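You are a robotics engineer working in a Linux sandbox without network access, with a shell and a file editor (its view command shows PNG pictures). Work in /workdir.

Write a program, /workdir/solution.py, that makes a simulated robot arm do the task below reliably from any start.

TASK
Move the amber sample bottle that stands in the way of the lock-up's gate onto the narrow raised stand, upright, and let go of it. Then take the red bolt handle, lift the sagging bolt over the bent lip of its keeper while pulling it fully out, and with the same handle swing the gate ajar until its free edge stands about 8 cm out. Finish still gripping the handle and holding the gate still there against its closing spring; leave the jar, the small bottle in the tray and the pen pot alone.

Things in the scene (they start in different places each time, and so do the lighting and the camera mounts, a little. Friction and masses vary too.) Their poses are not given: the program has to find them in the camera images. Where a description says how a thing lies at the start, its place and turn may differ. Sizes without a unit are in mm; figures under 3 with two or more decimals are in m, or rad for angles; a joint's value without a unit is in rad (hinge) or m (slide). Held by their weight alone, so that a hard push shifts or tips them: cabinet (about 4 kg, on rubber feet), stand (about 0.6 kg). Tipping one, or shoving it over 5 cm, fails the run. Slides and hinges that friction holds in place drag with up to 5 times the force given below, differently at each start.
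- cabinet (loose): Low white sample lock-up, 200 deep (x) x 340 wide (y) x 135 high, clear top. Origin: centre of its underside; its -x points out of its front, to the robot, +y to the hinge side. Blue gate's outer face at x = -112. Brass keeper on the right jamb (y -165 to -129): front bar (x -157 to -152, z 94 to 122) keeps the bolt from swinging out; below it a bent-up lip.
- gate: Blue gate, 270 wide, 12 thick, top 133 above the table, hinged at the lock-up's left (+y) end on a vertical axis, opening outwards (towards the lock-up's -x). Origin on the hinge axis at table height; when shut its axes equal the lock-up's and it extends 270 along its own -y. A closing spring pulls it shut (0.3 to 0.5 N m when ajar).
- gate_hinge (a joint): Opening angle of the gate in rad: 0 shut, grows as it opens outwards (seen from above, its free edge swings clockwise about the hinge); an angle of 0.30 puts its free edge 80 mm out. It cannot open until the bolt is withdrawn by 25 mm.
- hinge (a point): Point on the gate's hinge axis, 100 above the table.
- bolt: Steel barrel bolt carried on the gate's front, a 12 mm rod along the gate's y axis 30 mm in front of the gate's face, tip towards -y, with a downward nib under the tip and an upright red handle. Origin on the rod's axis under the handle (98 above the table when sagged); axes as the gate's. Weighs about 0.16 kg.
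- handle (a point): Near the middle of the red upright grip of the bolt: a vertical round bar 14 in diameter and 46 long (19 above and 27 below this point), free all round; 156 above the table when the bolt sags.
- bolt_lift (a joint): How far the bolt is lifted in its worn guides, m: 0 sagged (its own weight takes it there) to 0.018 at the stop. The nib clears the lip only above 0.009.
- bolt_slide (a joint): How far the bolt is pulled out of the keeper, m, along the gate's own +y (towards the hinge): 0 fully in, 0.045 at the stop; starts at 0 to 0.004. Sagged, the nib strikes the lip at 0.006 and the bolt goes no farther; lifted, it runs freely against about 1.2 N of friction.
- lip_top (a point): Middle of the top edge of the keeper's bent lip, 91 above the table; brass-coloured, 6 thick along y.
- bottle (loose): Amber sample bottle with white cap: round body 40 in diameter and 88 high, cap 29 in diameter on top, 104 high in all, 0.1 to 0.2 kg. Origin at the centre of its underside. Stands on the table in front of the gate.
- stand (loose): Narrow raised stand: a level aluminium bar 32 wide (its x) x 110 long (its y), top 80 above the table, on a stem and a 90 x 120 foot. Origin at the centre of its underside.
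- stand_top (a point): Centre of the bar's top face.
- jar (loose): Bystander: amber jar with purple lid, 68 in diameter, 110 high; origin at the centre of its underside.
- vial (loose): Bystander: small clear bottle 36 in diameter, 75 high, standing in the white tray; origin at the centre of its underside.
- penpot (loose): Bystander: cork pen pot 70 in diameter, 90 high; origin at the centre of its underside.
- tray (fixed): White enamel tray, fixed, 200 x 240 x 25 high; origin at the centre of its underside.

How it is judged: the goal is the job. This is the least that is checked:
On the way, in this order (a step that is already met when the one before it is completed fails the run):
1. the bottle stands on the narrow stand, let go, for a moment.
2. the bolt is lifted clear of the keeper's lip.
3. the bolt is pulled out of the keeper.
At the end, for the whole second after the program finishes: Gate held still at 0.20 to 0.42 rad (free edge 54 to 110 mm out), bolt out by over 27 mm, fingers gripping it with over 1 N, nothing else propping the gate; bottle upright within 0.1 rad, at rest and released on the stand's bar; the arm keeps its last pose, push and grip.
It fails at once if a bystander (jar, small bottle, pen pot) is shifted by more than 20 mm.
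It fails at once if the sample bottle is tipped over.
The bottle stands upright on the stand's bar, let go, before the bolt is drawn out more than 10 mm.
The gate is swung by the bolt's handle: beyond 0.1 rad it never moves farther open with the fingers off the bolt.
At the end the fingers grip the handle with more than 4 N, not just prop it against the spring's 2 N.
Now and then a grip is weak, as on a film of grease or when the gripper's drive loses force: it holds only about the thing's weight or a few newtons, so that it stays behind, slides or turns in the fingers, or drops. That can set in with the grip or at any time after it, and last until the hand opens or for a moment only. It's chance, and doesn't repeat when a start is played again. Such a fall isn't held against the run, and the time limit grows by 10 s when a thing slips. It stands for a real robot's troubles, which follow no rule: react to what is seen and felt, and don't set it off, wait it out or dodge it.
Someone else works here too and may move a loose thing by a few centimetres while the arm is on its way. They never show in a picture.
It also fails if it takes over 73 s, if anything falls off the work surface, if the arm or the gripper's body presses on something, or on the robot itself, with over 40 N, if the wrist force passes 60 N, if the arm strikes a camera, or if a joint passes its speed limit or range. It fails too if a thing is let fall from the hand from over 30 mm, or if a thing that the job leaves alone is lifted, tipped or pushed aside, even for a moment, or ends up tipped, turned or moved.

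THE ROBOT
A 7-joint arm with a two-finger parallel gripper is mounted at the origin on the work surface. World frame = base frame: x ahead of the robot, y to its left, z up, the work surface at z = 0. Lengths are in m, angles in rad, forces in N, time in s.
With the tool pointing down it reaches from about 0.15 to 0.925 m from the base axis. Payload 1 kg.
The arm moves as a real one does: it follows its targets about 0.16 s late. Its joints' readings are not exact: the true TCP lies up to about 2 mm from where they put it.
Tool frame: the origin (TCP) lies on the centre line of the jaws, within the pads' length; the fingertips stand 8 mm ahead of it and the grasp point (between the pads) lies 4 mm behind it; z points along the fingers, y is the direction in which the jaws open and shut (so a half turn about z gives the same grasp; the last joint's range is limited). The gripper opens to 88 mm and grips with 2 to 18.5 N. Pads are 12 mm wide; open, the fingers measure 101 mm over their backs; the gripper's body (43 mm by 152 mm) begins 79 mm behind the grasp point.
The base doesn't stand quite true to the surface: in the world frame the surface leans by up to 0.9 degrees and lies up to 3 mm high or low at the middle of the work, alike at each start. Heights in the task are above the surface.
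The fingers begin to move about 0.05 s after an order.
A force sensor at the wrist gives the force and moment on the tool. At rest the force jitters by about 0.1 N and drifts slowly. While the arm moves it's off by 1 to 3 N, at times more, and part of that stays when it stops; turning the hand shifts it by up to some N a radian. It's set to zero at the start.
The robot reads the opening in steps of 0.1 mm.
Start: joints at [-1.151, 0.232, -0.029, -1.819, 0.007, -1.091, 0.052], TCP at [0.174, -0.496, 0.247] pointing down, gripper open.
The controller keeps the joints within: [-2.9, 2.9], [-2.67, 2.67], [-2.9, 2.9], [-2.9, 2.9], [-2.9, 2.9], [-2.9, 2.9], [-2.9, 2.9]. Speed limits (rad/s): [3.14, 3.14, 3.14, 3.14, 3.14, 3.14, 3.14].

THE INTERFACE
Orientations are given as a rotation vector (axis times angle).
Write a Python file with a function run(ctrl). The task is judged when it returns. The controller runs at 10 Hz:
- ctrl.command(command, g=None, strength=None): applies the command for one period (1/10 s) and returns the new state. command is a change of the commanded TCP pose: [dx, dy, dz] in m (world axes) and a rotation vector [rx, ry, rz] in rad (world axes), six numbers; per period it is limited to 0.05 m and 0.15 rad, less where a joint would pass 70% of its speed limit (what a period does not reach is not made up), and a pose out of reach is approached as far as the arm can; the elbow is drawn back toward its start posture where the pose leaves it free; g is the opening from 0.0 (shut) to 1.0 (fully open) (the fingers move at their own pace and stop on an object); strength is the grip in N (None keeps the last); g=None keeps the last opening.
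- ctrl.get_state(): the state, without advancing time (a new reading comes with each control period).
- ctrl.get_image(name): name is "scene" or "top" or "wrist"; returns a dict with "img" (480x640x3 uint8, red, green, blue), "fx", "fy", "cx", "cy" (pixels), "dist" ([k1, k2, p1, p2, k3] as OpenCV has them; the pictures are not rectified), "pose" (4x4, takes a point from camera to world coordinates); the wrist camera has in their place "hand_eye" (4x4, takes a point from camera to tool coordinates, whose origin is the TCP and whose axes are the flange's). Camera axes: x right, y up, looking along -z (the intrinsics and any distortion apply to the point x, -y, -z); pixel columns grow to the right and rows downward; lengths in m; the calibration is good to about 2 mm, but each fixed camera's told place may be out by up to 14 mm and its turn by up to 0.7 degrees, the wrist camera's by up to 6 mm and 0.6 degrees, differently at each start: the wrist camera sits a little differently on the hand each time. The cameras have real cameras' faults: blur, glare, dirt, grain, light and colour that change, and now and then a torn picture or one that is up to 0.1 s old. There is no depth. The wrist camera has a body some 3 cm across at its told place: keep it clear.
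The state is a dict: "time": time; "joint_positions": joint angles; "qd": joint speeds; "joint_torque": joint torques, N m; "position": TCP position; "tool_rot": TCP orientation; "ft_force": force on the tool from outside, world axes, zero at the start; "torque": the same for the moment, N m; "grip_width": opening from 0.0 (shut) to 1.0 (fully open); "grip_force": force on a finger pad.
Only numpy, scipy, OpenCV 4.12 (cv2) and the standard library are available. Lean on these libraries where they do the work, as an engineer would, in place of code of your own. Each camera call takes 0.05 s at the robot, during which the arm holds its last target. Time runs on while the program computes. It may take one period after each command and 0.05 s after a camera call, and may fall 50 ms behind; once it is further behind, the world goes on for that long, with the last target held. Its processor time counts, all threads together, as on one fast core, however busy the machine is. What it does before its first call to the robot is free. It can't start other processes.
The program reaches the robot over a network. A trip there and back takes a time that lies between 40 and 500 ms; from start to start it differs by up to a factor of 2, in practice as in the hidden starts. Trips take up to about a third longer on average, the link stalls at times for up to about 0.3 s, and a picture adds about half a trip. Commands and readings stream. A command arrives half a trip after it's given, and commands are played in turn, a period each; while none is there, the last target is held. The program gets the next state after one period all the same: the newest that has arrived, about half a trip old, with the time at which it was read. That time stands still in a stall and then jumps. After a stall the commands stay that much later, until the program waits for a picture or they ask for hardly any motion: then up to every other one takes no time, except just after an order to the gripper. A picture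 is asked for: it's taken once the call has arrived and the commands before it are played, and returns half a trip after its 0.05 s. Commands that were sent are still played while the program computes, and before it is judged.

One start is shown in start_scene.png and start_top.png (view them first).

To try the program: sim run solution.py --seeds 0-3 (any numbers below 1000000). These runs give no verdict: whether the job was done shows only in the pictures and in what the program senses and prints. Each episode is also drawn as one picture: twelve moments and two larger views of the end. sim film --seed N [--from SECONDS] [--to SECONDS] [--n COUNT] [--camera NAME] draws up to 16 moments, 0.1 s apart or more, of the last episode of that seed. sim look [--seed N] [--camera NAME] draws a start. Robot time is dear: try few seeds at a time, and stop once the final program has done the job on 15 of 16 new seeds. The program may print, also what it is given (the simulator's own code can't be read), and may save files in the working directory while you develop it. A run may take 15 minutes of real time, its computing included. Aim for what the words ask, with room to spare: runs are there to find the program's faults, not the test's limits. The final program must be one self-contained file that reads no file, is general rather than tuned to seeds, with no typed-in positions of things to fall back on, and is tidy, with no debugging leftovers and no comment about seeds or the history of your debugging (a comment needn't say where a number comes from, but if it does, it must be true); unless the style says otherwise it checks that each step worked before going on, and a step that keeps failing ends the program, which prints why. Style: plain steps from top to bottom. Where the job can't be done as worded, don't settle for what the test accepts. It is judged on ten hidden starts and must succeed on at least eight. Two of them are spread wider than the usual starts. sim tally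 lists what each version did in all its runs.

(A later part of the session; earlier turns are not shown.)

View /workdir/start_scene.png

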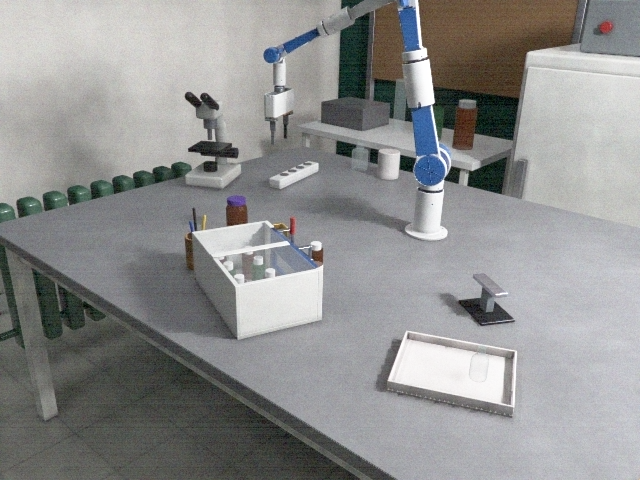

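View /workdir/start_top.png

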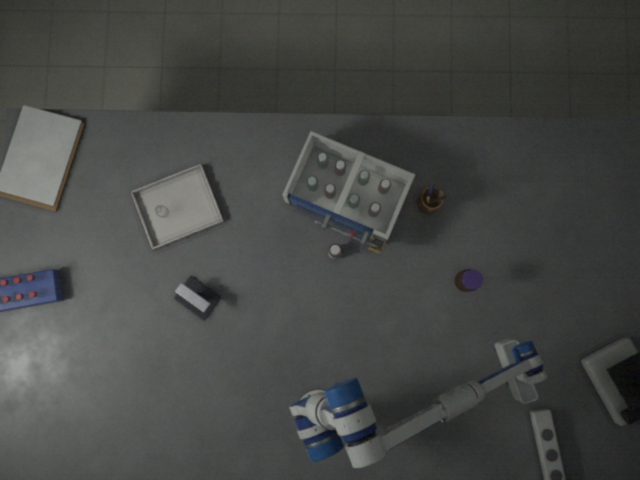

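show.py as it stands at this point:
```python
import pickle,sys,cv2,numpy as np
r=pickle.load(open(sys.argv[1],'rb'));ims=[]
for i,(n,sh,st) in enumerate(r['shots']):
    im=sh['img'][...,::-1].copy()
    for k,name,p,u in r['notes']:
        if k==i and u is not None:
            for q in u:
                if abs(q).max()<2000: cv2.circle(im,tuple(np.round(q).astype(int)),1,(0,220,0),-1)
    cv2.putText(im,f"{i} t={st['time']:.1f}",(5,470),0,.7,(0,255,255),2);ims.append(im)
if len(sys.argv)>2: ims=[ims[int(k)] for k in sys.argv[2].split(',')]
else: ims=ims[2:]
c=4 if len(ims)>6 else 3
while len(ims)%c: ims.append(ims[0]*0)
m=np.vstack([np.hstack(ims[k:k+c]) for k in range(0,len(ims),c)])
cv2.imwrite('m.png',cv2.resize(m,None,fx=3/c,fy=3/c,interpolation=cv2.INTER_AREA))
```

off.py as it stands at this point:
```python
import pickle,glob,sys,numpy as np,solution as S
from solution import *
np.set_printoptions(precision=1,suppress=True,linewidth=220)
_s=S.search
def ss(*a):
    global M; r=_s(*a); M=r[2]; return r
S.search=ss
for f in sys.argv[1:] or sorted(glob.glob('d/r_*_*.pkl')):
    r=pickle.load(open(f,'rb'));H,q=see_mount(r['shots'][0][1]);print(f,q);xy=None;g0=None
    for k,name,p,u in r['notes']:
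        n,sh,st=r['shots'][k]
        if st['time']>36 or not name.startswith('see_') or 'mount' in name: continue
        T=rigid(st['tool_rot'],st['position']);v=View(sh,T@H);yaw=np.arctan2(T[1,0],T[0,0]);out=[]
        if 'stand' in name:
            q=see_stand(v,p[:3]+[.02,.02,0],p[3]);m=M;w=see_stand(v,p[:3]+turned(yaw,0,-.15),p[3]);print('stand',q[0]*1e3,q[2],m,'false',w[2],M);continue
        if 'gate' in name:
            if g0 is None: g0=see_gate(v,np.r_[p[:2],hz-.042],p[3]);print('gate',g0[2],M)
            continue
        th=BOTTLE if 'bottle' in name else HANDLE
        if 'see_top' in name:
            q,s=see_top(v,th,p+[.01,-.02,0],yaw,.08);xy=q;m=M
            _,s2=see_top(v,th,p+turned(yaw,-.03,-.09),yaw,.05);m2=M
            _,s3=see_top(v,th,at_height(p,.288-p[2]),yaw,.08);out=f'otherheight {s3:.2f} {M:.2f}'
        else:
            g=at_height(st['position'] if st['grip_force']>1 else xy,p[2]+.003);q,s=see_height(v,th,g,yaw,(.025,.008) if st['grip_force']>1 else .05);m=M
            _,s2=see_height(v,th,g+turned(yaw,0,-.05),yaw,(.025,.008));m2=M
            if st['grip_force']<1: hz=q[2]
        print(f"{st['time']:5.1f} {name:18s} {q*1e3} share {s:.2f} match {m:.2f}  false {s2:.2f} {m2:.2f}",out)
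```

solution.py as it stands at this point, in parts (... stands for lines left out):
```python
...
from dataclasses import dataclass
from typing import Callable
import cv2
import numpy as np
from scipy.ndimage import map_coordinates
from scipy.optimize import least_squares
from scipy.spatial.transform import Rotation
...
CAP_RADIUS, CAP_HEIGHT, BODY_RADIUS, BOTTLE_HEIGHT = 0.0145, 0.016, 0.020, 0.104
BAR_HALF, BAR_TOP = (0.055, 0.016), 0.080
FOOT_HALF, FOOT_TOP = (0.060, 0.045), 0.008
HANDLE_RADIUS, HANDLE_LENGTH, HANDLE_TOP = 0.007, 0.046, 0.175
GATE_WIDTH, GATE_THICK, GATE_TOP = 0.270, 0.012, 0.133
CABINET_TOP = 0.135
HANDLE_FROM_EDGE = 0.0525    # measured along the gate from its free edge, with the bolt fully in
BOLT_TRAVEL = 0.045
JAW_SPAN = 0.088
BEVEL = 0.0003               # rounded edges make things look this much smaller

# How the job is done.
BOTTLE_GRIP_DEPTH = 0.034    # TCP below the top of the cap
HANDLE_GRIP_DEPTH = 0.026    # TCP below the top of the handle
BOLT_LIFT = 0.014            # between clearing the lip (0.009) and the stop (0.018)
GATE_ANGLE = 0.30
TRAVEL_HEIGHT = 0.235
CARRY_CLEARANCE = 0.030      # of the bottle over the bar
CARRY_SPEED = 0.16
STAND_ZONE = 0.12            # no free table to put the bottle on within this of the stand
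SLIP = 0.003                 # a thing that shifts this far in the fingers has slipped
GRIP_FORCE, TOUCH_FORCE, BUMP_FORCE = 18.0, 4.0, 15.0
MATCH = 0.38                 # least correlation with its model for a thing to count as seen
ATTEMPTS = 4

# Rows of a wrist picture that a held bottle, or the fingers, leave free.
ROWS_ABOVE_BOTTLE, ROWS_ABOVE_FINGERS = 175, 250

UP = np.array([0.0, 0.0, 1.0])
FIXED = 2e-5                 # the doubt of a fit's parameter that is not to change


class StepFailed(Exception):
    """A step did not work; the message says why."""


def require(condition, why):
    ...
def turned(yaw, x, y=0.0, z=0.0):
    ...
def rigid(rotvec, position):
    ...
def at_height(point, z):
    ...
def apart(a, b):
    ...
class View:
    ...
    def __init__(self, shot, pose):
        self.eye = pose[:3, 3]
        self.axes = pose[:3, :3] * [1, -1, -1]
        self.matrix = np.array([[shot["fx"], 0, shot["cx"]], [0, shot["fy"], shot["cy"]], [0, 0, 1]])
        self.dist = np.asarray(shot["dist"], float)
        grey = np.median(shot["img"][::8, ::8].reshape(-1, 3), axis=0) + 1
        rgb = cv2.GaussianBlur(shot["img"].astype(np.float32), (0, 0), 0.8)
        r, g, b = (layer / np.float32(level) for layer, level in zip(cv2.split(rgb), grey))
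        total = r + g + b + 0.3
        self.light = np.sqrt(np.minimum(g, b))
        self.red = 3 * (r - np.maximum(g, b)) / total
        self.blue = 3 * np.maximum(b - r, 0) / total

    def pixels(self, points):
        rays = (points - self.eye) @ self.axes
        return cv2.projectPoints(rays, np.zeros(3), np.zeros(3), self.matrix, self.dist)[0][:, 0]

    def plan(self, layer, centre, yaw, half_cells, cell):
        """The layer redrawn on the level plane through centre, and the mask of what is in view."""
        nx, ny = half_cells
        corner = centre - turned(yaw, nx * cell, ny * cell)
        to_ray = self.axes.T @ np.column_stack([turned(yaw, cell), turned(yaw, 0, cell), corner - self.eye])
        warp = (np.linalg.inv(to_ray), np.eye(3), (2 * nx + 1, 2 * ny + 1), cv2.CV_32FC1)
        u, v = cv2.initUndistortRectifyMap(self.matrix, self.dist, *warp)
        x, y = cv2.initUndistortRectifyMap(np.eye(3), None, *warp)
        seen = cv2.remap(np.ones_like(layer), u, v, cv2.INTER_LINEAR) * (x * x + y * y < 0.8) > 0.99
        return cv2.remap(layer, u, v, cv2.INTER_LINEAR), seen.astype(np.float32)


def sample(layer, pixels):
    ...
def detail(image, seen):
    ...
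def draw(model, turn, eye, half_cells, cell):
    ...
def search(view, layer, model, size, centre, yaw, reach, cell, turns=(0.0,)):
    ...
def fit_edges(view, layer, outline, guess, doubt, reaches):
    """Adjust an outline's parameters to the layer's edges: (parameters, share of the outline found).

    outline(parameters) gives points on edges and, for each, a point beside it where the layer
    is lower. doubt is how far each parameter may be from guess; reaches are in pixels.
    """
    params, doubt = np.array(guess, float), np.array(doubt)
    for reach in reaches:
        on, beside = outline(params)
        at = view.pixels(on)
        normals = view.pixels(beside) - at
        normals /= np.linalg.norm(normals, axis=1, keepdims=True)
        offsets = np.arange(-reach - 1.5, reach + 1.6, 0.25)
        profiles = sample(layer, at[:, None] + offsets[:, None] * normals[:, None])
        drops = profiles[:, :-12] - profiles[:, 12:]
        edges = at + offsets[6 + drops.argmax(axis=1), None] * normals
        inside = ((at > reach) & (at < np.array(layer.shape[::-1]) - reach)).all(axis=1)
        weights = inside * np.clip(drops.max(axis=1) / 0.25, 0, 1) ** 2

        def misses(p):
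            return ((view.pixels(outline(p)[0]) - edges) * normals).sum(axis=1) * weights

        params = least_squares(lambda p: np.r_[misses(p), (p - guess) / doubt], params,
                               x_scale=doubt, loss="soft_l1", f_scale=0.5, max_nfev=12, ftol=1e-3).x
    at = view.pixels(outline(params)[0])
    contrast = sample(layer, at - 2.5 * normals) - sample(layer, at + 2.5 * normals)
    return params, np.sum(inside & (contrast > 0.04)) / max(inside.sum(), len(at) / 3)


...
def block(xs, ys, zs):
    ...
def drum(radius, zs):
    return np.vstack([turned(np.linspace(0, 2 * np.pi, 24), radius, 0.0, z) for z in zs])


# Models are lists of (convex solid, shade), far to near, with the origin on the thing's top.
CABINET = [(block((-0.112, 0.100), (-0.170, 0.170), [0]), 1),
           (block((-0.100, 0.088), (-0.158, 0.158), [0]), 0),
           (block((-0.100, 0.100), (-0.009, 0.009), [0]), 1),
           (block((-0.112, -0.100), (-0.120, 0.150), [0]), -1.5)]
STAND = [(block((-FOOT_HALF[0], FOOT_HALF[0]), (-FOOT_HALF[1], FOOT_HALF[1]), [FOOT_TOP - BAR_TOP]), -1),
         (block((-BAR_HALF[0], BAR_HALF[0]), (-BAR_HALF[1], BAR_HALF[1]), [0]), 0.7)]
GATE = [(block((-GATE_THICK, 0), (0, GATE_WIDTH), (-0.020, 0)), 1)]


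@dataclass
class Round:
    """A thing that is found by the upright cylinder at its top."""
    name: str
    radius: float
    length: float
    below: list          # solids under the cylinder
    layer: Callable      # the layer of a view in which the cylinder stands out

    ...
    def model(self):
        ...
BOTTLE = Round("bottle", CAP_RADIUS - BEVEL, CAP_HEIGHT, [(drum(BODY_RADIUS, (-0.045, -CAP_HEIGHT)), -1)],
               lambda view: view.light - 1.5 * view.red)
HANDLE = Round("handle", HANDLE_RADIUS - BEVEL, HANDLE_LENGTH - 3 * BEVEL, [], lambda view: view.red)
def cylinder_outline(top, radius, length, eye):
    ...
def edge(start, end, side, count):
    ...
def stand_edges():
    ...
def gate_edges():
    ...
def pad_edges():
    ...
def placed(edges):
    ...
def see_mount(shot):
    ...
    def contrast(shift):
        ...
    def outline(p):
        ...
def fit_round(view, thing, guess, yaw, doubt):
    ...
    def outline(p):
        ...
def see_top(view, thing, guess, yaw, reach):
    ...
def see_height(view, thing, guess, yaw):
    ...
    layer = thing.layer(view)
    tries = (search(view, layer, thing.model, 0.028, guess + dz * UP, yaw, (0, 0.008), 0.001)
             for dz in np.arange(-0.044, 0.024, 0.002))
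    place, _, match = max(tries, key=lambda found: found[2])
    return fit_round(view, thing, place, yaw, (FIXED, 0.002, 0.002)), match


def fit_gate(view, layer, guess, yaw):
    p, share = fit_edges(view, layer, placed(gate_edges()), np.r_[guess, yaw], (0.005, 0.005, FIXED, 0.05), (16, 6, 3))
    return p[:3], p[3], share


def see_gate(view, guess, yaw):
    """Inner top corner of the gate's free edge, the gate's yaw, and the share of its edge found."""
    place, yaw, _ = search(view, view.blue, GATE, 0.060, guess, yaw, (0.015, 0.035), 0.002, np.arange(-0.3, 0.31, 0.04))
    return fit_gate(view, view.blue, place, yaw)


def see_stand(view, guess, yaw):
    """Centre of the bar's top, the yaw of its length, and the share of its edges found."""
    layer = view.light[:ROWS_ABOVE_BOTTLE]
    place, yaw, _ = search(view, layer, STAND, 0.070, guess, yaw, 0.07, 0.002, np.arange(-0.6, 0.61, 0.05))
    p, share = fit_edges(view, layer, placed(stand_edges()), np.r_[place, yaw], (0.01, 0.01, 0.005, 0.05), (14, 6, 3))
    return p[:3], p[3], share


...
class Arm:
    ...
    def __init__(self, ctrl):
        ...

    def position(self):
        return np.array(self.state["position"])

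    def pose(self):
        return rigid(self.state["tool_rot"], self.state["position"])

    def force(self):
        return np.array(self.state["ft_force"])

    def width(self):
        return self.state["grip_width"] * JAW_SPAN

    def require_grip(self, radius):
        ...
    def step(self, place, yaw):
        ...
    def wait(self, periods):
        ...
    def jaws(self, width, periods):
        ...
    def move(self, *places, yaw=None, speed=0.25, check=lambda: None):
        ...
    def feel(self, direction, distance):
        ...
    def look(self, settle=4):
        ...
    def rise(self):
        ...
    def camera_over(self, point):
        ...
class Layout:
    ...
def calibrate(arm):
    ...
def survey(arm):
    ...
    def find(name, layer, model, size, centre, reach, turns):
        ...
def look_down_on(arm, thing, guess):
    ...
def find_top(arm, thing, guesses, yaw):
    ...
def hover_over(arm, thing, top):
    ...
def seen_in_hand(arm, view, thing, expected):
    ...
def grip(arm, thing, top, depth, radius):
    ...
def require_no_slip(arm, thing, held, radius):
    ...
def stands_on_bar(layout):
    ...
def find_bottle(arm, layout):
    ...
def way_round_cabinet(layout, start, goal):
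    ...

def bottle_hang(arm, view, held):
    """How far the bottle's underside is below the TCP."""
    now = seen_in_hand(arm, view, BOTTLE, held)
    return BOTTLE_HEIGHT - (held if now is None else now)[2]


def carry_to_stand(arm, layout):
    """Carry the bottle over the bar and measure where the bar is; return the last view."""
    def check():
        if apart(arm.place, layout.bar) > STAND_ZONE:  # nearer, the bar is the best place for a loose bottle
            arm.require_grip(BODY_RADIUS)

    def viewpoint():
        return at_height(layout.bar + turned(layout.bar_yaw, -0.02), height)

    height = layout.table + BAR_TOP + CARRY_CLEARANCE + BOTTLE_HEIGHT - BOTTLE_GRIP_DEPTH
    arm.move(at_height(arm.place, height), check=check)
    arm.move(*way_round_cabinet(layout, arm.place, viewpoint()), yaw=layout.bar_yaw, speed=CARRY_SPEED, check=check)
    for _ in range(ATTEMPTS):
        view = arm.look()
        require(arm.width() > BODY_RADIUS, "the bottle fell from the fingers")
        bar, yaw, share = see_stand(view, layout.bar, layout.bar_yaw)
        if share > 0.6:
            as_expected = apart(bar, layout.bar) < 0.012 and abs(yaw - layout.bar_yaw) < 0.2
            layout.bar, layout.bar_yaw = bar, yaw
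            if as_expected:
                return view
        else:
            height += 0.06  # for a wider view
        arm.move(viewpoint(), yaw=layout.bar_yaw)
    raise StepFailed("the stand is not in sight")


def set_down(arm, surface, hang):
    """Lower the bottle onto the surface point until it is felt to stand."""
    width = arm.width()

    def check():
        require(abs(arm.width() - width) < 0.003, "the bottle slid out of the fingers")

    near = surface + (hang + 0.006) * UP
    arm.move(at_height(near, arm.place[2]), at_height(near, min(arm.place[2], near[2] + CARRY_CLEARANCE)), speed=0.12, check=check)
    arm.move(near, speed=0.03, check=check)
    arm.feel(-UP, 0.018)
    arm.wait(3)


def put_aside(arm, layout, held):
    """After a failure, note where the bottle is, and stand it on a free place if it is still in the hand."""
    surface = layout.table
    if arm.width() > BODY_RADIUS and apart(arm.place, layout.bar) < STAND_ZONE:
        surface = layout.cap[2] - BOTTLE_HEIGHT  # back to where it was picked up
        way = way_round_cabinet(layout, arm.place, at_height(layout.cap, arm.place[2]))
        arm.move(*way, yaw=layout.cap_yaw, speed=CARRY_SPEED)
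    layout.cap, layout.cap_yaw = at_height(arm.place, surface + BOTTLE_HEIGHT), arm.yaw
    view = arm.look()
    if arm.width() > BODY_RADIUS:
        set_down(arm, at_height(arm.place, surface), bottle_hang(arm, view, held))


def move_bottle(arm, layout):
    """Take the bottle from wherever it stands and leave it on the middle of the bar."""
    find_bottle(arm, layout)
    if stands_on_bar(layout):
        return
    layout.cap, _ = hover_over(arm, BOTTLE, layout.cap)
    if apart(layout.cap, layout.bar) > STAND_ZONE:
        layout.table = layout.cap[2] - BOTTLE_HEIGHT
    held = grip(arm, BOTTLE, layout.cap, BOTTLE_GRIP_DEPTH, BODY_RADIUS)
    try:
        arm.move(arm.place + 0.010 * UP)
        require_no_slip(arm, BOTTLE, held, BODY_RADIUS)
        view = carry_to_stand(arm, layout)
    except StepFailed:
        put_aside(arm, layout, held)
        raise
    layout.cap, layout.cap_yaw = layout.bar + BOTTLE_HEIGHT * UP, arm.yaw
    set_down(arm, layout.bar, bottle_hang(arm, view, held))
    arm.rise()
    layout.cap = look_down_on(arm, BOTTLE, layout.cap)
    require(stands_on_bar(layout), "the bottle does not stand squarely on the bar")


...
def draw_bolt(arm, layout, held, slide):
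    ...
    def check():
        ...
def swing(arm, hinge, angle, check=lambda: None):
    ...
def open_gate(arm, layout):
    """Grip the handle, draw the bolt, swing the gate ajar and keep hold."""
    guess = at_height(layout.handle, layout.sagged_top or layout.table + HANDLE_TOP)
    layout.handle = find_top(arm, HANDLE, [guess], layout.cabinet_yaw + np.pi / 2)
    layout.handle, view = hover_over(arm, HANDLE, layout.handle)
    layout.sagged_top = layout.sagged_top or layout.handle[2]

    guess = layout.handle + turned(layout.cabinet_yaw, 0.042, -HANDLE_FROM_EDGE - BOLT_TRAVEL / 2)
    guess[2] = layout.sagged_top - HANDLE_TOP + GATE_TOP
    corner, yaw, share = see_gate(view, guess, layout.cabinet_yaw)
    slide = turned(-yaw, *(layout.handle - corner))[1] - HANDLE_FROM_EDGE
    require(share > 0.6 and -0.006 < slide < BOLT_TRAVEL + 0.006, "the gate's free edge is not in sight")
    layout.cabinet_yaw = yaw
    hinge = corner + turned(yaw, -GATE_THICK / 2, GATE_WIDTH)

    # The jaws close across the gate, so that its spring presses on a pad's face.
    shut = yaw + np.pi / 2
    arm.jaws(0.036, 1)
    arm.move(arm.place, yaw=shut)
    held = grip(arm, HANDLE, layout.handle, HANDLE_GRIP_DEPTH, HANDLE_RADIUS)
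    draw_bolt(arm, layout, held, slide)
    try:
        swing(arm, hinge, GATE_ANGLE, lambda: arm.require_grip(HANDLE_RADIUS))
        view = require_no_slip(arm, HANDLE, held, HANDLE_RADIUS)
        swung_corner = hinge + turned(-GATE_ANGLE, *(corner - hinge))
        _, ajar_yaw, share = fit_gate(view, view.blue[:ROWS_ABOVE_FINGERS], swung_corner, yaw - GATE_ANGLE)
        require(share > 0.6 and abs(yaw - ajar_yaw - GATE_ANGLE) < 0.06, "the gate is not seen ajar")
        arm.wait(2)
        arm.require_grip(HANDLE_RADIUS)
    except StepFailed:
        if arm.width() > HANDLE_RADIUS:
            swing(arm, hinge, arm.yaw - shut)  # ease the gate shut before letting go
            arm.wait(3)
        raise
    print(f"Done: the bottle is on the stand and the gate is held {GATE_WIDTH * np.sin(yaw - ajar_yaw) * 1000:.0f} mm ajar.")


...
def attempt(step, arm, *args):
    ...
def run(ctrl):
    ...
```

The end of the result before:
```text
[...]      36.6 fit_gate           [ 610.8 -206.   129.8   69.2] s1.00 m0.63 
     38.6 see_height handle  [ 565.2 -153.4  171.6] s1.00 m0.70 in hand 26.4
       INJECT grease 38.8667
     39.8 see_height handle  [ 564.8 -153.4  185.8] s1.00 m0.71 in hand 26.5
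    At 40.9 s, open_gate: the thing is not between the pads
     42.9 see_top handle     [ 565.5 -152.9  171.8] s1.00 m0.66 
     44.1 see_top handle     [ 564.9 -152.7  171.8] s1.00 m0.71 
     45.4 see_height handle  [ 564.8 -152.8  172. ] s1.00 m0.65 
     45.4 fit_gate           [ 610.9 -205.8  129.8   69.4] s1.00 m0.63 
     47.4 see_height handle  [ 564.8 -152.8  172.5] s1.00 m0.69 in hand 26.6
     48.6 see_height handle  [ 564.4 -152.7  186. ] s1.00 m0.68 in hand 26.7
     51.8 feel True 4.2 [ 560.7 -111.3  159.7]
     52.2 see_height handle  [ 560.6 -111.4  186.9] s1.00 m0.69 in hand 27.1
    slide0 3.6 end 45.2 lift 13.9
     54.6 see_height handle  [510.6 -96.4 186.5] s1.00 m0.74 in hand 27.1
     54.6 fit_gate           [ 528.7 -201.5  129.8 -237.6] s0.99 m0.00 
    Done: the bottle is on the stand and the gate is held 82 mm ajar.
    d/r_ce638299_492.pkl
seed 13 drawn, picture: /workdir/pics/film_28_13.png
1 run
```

```bash
cd /workdir; python3 show.py d/r_ce638299_492.pkl 11,12,13,14,15; cp m.png m2.png; python3 show.py d/r_eb503a5c_157.pkl 7,8; sim film --seed 12 --from 12.4 --to 13.5 --n 12 --camera wrist
```

View /workdir/m2.png

```bash
cd /workdir; ls -t pics | head -3; cp pics/$(ls -t pics | head -1) m3.png
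```

View /workdir/m3.png

```text
picture: /workdir/pics/part_1_12.png
```

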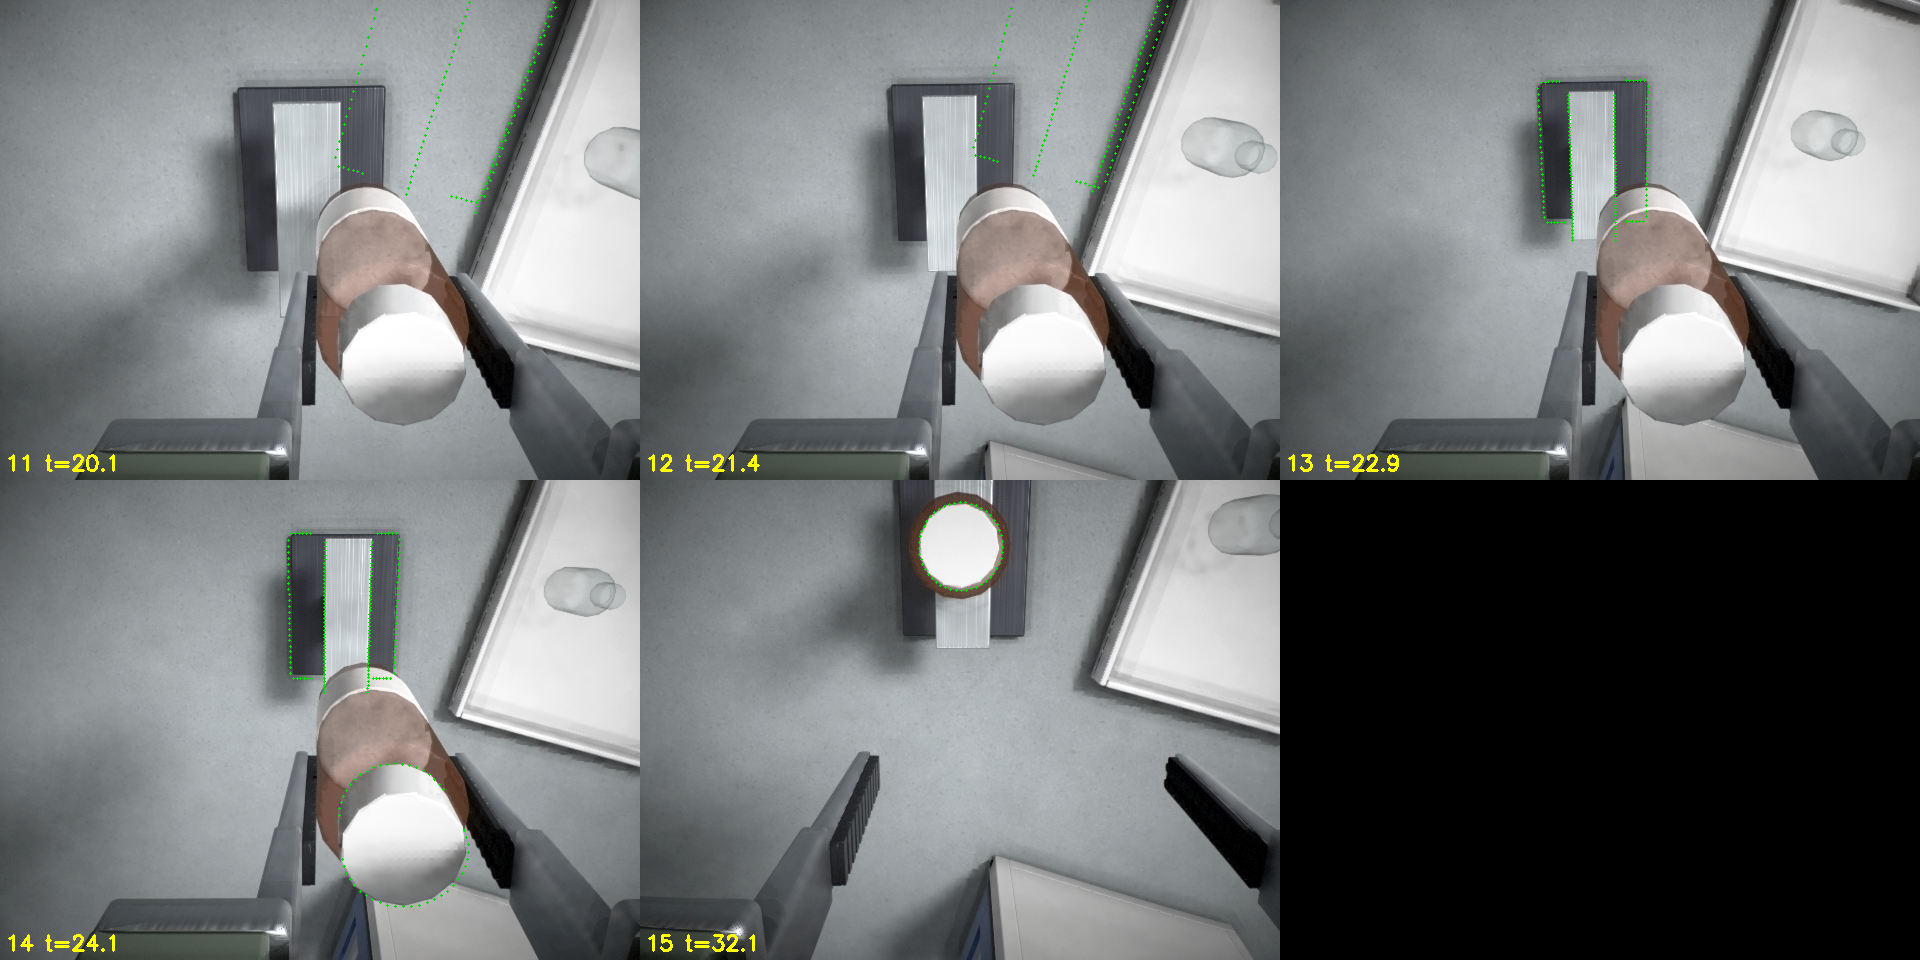

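```text
part_1_12.png
film_28_13.png
film_27_12.png
```

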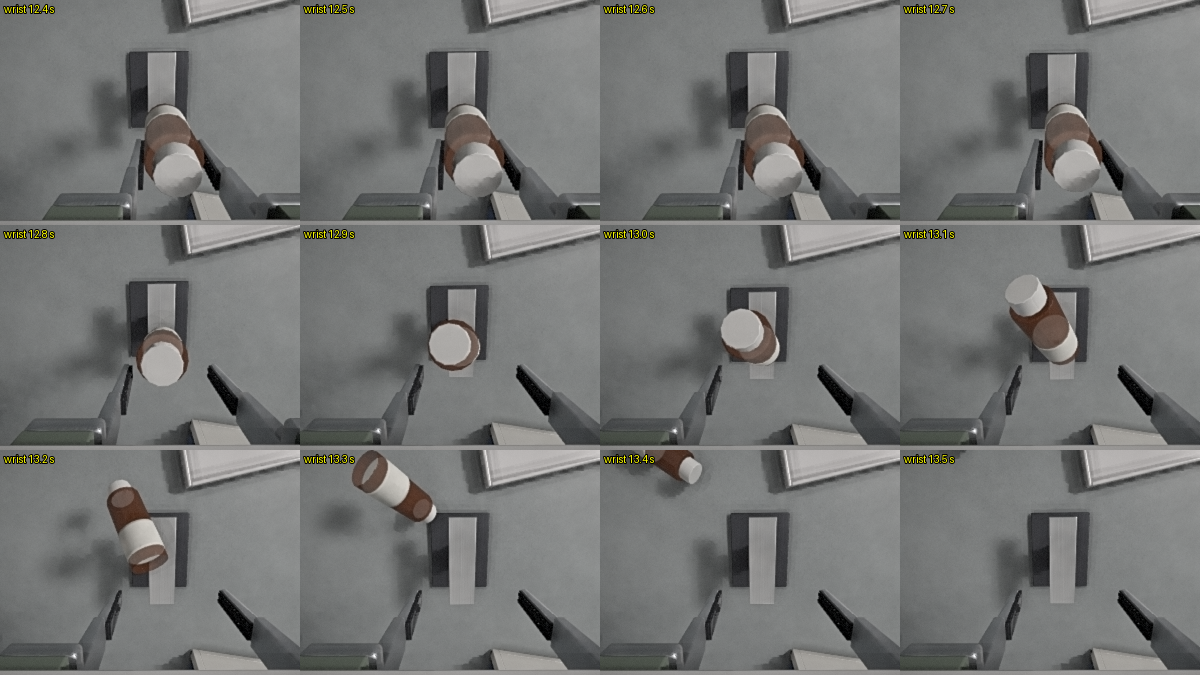

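```bash
cd /workdir; python3 - <<'E'
s=open('solution.py').read()
s=s.replace('''

# Rows of a wrist picture that a held bottle, or the fingers, leave free.
ROWS_ABOVE_BOTTLE, ROWS_ABOVE_FINGERS = 175, 250
''','\n')
s=s.replace('''        self.blue = 3 * np.maximum(b - r, 0) / total
''','''        self.blue = 3 * np.maximum(b - r, 0) / total
        self.clear = np.ones_like(r)
''')
s=s.replace('''    def plan(self, layer,''','''    def hide(self, solid):
        """Leave out the part of the picture that a convex solid covers."""
        cv2.fillConvexPoly(self.clear, cv2.convexHull(np.int32(self.pixels(solid))), 0)

    def plan(self, layer,''')
s=s.replace("cv2.remap(np.ones_like(layer), u, v","cv2.remap(self.clear, u, v")
s=s.replace("""        inside = ((at > reach) & (at < np.array(layer.shape[::-1]) - reach)).all(axis=1)
""","""        inside = ((at > reach) & (at < np.array(layer.shape[::-1]) - reach)).all(axis=1) & (sample(view.clear, at) > 0.5)
""")
s=s.replace("def fit_gate(view, layer, guess, yaw):\n    p, share = fit_edges(view, layer,","def fit_gate(view, guess, yaw):\n    p, share = fit_edges(view, view.blue,").replace("fit_gate(view, view.blue, place, yaw)","fit_gate(view, place, yaw)")
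s=s.replace("""        _, ajar_yaw, share = fit_gate(view, view.blue[:ROWS_ABOVE_FINGERS], swung_corner, yaw - GATE_ANGLE)
""","""        view.hide(arm.in_world(FINGERS))
        _, ajar_yaw, share = fit_gate(view, swung_corner, yaw - GATE_ANGLE)
""")
s=s.replace("""    layer = view.light[:ROWS_ABOVE_BOTTLE]
    place, yaw, _ = search(view, layer, STAND, 0.070""","""    place, yaw, _ = search(view, view.light, STAND, 0.070""").replace("fit_edges(view, layer, placed(stand_edges())","fit_edges(view, view.light, placed(stand_edges())")
s=s.replace('''GATE = [(block((-GATE_THICK, 0), (0, GATE_WIDTH), (-0.020, 0)), 1)]
''','''GATE = [(block((-GATE_THICK, 0), (0, GATE_WIDTH), (-0.020, 0)), 1)]

# Solids round the TCP that hide part of the wrist camera's picture.
FINGERS = block((-0.015, 0.010), (-0.045, 0.045), (-0.010, 0.060))
HELD_BOTTLE = drum(BODY_RADIUS + 0.003, (BOTTLE_GRIP_DEPTH - BOTTLE_HEIGHT, BOTTLE_GRIP_DEPTH))
''')
s=s.replace('''    def force(self):''','''    def in_world(self, solid):
        return self.position() + turned(self.yaw, *solid.T)

    def force(self):''')
a=s.index('def carry_to_stand(');b=s.index('def set_down(')
s=s[:a]+'''def carry_to_stand(arm, layout, held):
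    """Carry the bottle over the bar and measure where the bar is; return the bottle's hang."""
    def check():
        if apart(arm.place, layout.bar) > STAND_ZONE:  # nearer, the bar is the best place for a loose bottle
            arm.require_grip(BODY_RADIUS)

    def viewpoint(z):
        return at_height(layout.bar + turned(layout.bar_yaw, -0.02), z)

    height = layout.table + BAR_TOP + CARRY_CLEARANCE + BOTTLE_HEIGHT - BOTTLE_GRIP_DEPTH
    arm.move(at_height(arm.place, height), check=check)
    arm.move(*way_round_cabinet(layout, arm.place, viewpoint(height)), yaw=layout.bar_yaw, check=check)
    for _ in range(ATTEMPTS):
        view = arm.look()
        require(arm.width() > BODY_RADIUS, "the bottle fell from the fingers")
        hang = bottle_hang(arm, view, held)
        view.hide(arm.in_world(FINGERS))
        view.hide(arm.in_world(HELD_BOTTLE))
        bar, yaw, share = see_stand(view, at_height(layout.bar, layout.table + BAR_TOP), layout.bar_yaw)
        if share < 0.6:
            arm.move(arm.place + 0.07 * UP)  # for a wider view
            continue
        layout.bar, layout.bar_yaw = bar, yaw
        if np.linalg.norm(arm.place - viewpoint(height)) < 0.012 and abs(yaw - arm.yaw) < 0.2:
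            return hang
        arm.move(viewpoint(arm.place[2]), viewpoint(height), yaw=yaw)
    raise StepFailed("the stand is not in sight")


'''+s[b:]
s=s.replace("        view = carry_to_stand(arm, layout)\n","        hang = carry_to_stand(arm, layout, held)\n").replace("set_down(arm, layout.bar, bottle_hang(arm, view, held))","set_down(arm, layout.bar, hang)")
s=s.replace("CARRY_SPEED = 0.16\n","").replace(", speed=CARRY_SPEED","").replace("CARRY_CLEARANCE = 0.030      # of the bottle over the bar","CARRY_CLEARANCE = 0.018      # over the bar: a bottle that slides this far is still between the pads")
open('solution.py','w').write(s)
E
cat > off3.py <<'E'
import pickle,glob,sys,numpy as np,solution as S
from solution import *
np.set_printoptions(precision=1,suppress=True,linewidth=220)
rng=np.random.default_rng(0)
for f in sorted(glob.glob('d/r_*_*.pkl')):
    r=pickle.load(open(f,'rb'));H,q=see_mount(r['shots'][0][1])
    N=[x for x in r['notes'] if 'see_stand' in x[1]]
    for k,name,p,u in N:
        p=N[-1][2]
        n,sh,st=r['shots'][k]
        T=rigid(st['tool_rot'],st['position']);v=View(sh,T@H);yaw=np.arctan2(T[1,0],T[0,0])
        for so in (FINGERS,HELD_BOTTLE): v.hide(st['position']+turned(yaw,*so.T))
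        out=[]
        for d in ((0,0),(.04,.03),(-.04,.04),(.03,-.05),(-.04,-.04)):
            b,y,s=see_stand(v,at_height(p[:3]+[*d,0],.075),p[3]+rng.uniform(-.2,.2));out.append(f"{apart(b,p[:3])*1e3:.0f}/{s:.2f}")
        print(f[4:8],k,out,'z %.1f was %.1f'%(b[2]*1e3,p[2]*1e3))
        if 'ce63' in f and k==11: cv2.imwrite('m.png',np.uint8(sh['img'][...,::-1]*(.4+.6*v.clear[...,None])))
E
python3 off3.py
```

View /workdir/m.png

```text
0118 7 ['1/1.00', '1/1.00', '1/1.00', '1/1.00', '1/1.00'] z 74.8 was 74.5
277e 21 ['1/1.00', '105/0.29', '1/1.00', '1/1.00', '1/1.00'] z 76.0 was 75.6
2a01 7 ['0/1.00', '0/1.00', '0/1.00', '0/1.00', '0/1.00'] z 76.0 was 78.0
5235 7 ['0/1.00', '0/1.00', '0/1.00', '4/0.89', '0/1.00'] z 75.2 was 75.1
5235 8 ['0/1.00', '0/1.00', '0/1.00', '0/1.00', '0/1.00'] z 75.5 was 75.1
709f 7 ['1/1.00', '1/1.00', '1/1.00', '1/1.00', '1/1.00'] z 75.3 was 76.9
709f 8 ['0/1.00', '0/1.00', '0/1.00', '0/1.00', '0/1.00'] z 77.0 was 76.9
8c26 7 ['0/1.00', '3/0.95', '0/1.00', '0/1.00', '0/1.00'] z 76.0 was 76.0
8c26 8 ['1/1.00', '1/1.00', '1/1.00', '1/1.00', '1/1.00'] z 76.6 was 76.0
a082 7 ['0/1.00', '0/1.00', '0/1.00', '0/1.00', '0/1.00'] z 76.0 was 76.0
c3bd 7 ['1/1.00', '1/1.00', '1/1.00', '1/1.00', '1/1.00'] z 75.0 was 75.7
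ce63 11 ['1/1.00', '1/1.00', '17/0.68', '1/1.00', '1/1.00'] z 80.8 was 86.0
ce63 12 ['1/1.00', '1/1.00', '1/1.00', '1/1.00', '1/1.00'] z 81.3 was 86.0
ce63 13 ['1/1.00', '1/1.00', '1/1.00', '1/1.00', '1/1.00'] z 83.7 was 86.0
ce63 14 ['1/1.00', '1/1.00', '1/1.00', '0/1.00', '1/1.00'] z 82.8 was 86.0
e326 13 ['1/1.00', '1/1.00', '1/1.00', '1/1.00', '1/1.00'] z 75.9 was 76.6
e326 14 ['0/1.00', '0/1.00', '0/1.00', '0/1.00', '0/1.00'] z 77.5 was 76.6
e9ee 7 ['0/0.99', '1/0.97', '0/0.99', '0/0.99', '0/0.99'] z 78.8 was 80.2
eb50 7 ['0/1.00', '0/1.00', '0/1.00', '0/1.00', '0/1.00'] z 78.3 was 80.6
```

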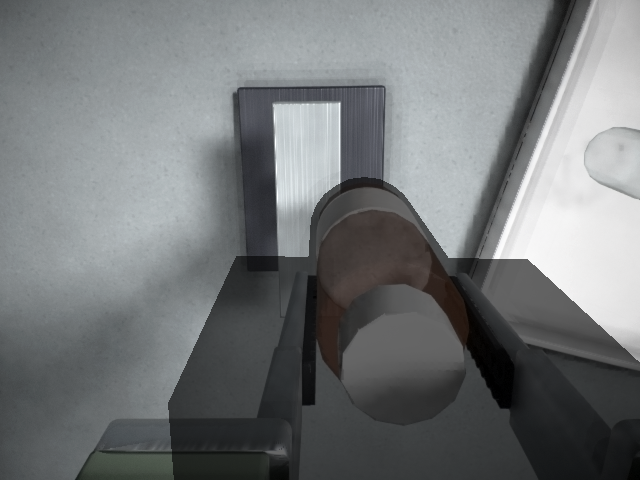

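```bash
cd /workdir; (cat solution.py tail.py; echo "FAULTS=[('set_down',7,'drop'),('swing',14,'weak'),('swing',30,'drop')]"; cat inj.py) > dev1.py; sim run dev1.py --seeds 14
```

```text
seed 14: ran (59.26 s, 0.49 s of it while the program computed)
  peaks (forces smoothed over 0.04 s; joint_speed as a share of its limit): {'wrist_N': 7.97, 'joint_speed': 0.61}
  printed:
      0.0 see_mount          [ 2.9 -1.8  1.1 -1.  -2.3  2.1] s1.00 m0.00 
      3.1 see_top bottle     [ 507.4 -102.7  104. ] s1.00 m0.85 
      4.5 see_top bottle     [ 506.6 -103.8  104. ] s1.00 m0.88 
      6.0 see_height bottle  [ 506.7 -103.9  101.2] s1.00 m0.85 
      8.0 see_height bottle  [ 506.9 -103.5  100.8] s1.00 m0.74 in hand 33.7
      8.8 see_height bottle  [ 507.2 -103.6  111.1] s1.00 m0.72 in hand 33.8
     12.5 see_height bottle  [320.6 379.1 199. ] s1.00 m0.74 in hand 33.6
     12.5 see_stand          [ 335.4  397.2   75.1 1041.4] s0.99 m0.65 
       INJECT drop 13.375
    At 13.6 s, move_bottle: the bottle slid out of the fingers
     15.4 see_top bottle     [340.7 379.4 101.2] s0.38 m0.32 
     15.4 see_top bottle     [340.  402.8 179.1] s1.00 m0.70 
     16.7 see_top bottle     [340.  402.7 179.1] s1.00 m0.88 
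     19.2 see_top handle     [ 569.6 -117.1  172.2] s1.00 m0.60 
     20.3 see_top handle     [ 569.5 -116.6  172.2] s1.00 m0.71 
     22.0 see_height handle  [ 569.  -116.9  172.7] s1.00 m0.61 
     22.0 fit_gate           [ 630.8 -142.8  130.7  505.4] s1.00 m0.59 
     24.0 see_height handle  [ 569.7 -116.9  171.1] s1.00 m0.62 in hand 24.6
     25.2 see_height handle  [ 569.2 -116.7  185.1] s1.00 m0.63 in hand 24.9
     28.4 feel True 3.4 [547.4 -78.2 161.4]
     28.8 see_height handle  [547.9 -78.1 185.6] s1.00 m0.66 in hand 25.0
    slide0 0.1 end 44.7 lift 14.1
       INJECT weak 30.4917
    At 32.7 s, open_gate: the grip is weak
     34.9 see_top handle     [548.1 -77.8 172.7] s1.00 m0.39 
     36.0 see_top handle     [547.7 -77.8 172.7] s1.00 m0.68 
     37.2 see_height handle  [547.5 -77.9 172.5] s1.00 m0.62 
     37.2 fit_gate           [ 630.4 -142.5  130.7  505.1] s1.00 m0.66 
     39.4 see_height handle  [547.6 -77.7 172.2] s1.00 m0.64 in hand 25.9
     40.5 see_height handle  [547.4 -77.7 186. ] s1.00 m0.64 in hand 25.9
     41.8 feel True 0.4 [547.2 -77.6 161.6]
     42.2 see_height handle  [547.5 -77.6 186.6] s0.98 m0.65 in hand 25.9
    slide0 44.1 end 44.3 lift 14.4
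       INJECT drop 43.4833
    At 45.5 s, open_gate: the thing is not between the pads
     47.2 see_top handle     [549.8 -81.7 172.7] s1.00 m0.61 
     48.5 see_top handle     [549.9 -81.7 172.7] s1.00 m0.68 
     49.7 see_height handle  [549.5 -81.9 173.1] s1.00 m0.62 
     49.7 fit_gate           [ 630.4 -142.8  130.7  505.2] s1.00 m0.66 
     51.8 see_height handle  [549.8 -81.7 172.1] s1.00 m0.64 in hand 25.1
     53.0 see_height handle  [549.5 -81.5 185.3] s1.00 m0.64 in hand 25.1
     54.6 feel True 3.8 [547.  -77.7 161.4]
     55.0 see_height handle  [547.3 -77.7 185.9] s1.00 m0.64 in hand 25.2
    slide0 40.0 end 44.7 lift 13.7
     57.5 see_height handle  [495.4 -85.8 185.9] s1.00 m0.67 in hand 25.3
     57.5 fit_gate           [ 556.4 -172.6  130.7  207.9] s1.00 m0.00 
    Done: the bottle is on the stand and the gate is held 79 mm ajar.
    d/r_2e69ae7d_517.pkl
seed 14 drawn, picture: /workdir/pics/film_29_14.png
1 run
```

```bash
cd /workdir; python3 - <<'E'
import pickle,glob,numpy as np
np.set_printoptions(precision=2,suppress=True,linewidth=220)
for f in ['d/r_2e69ae7d_517.pkl','d/r_2a01a364_301.pkl','d/r_e3262eba_482.pkl']:
    r=pickle.load(open(f,'rb'));Q=np.array([s['qd'] for d,s,k in r['log']]);i=np.abs(Q).max(1).argmax()
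    print(f,np.abs(Q).max(0),np.array([s['joint_positions'] for d,s,k in r['log']]).min(0))
    for d,s,k in r['log'][i-5:i+3]: print('  ',round(s['time'],2),d*1e3,s['qd'])
E
```

```text
d/r_2e69ae7d_517.pkl [0.8  0.31 0.35 0.42 0.1  0.35 1.92] [-1.15  0.06 -0.2  -2.24 -0.09 -1.11 -2.34]
   17.61 [ 17.61 -32.18   1.17   0.     0.    74.76] [-0.33 -0.06 -0.17 -0.06  0.03 -0.   -1.  ]
   17.71 [ 19.48 -35.6    1.3    0.     0.    82.72] [-0.45 -0.05 -0.23 -0.04  0.03 -0.   -1.31]
   17.81 [ 20.77 -37.95   1.38   0.     0.    88.16] [-0.55 -0.01 -0.27  0.    0.03 -0.02 -1.56]
   17.91 [ 21.42 -39.13   1.43   0.     0.    90.92] [-0.64  0.02 -0.28  0.06  0.05 -0.03 -1.75]
   18.0 [ 21.42 -39.13   1.43   0.     0.    90.92] [-0.71  0.1  -0.27  0.15  0.06 -0.05 -1.86]
   18.12 [ 20.77 -37.95   1.38   0.     0.    88.16] [-0.77  0.19 -0.23  0.25  0.07 -0.07 -1.92]
   18.22 [ 19.48 -35.6    1.3    0.     0.    82.72] [-0.8   0.25 -0.17  0.33  0.08 -0.08 -1.88]
   18.31 [ 17.61 -32.18   1.17   0.     0.    74.76] [-0.8   0.29 -0.1   0.38  0.08 -0.1  -1.78]
d/r_2a01a364_301.pkl [0.8  0.34 0.39 0.43 0.12 0.45 1.55] [-1.15  0.08 -0.28 -2.12 -0.08 -1.1  -1.95]
   18.62 [ 14.81 -33.21   0.91   0.     0.    40.5 ] [-0.33 -0.05 -0.2  -0.05  0.02 -0.   -0.83]
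   18.72 [ 16.39 -36.74   1.01   0.     0.    44.81] [-0.44 -0.04 -0.26 -0.03  0.03 -0.   -1.05]
   18.82 [ 17.46 -39.15   1.07   0.     0.    47.75] [-0.55  0.   -0.31 -0.    0.04 -0.02 -1.27]
   18.93 [ 18.01 -40.38   1.11   0.     0.    49.25] [-0.63  0.06 -0.32  0.09  0.05 -0.03 -1.42]
   19.02 [ 18.01 -40.38   1.11   0.     0.    49.25] [-0.71  0.15 -0.31  0.18  0.08 -0.04 -1.52]
   19.12 [ 17.46 -39.15   1.07   0.     0.    47.75] [-0.76  0.23 -0.26  0.27  0.1  -0.06 -1.55]
   19.23 [ 16.39 -36.74   1.01   0.     0.    44.81] [-0.79  0.29 -0.2   0.34  0.12 -0.07 -1.51]
   19.32 [ 14.81 -33.21   0.91   0.     0.    40.5 ] [-0.8   0.33 -0.12  0.4   0.12 -0.09 -1.41]
d/r_e3262eba_482.pkl [0.62 0.38 0.36 0.37 0.11 0.58 1.52] [-1.15  0.07 -0.1  -2.15 -0.11 -1.12 -2.19]
   31.77 [ 13.18 -20.23   1.16   0.     0.    65.83] [-0.19  0.   -0.03  0.03  0.01 -0.02 -0.52]
   31.88 [ 15.79 -24.23   1.39   0.     0.    78.83] [-0.32  0.04 -0.04  0.08  0.01 -0.03 -0.85]
   31.97 [ 17.6  -27.01   1.55   0.     0.    87.88] [-0.42  0.07 -0.05  0.12  0.02 -0.05 -1.1 ]
   32.08 [ 18.53 -28.43   1.63   0.     0.    92.52] [-0.52  0.11 -0.04  0.18  0.02 -0.07 -1.34]
   32.18 [ 18.53 -28.43   1.63   0.     0.    92.52] [-0.59  0.15 -0.03  0.23  0.02 -0.08 -1.47]
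   32.28 [ 17.6  -27.01   1.55   0.     0.    87.88] [-0.62  0.19 -0.    0.29  0.01 -0.1  -1.52]
   32.37 [ 15.79 -24.23   1.39   0.     0.    78.83] [-0.62  0.21 -0.    0.32  0.01 -0.11 -1.49]
   32.48 [ 13.18 -20.23   1.16   0.     0.    65.83] [-0.59  0.22  0.05  0.34 -0.   -0.12 -1.37]
```

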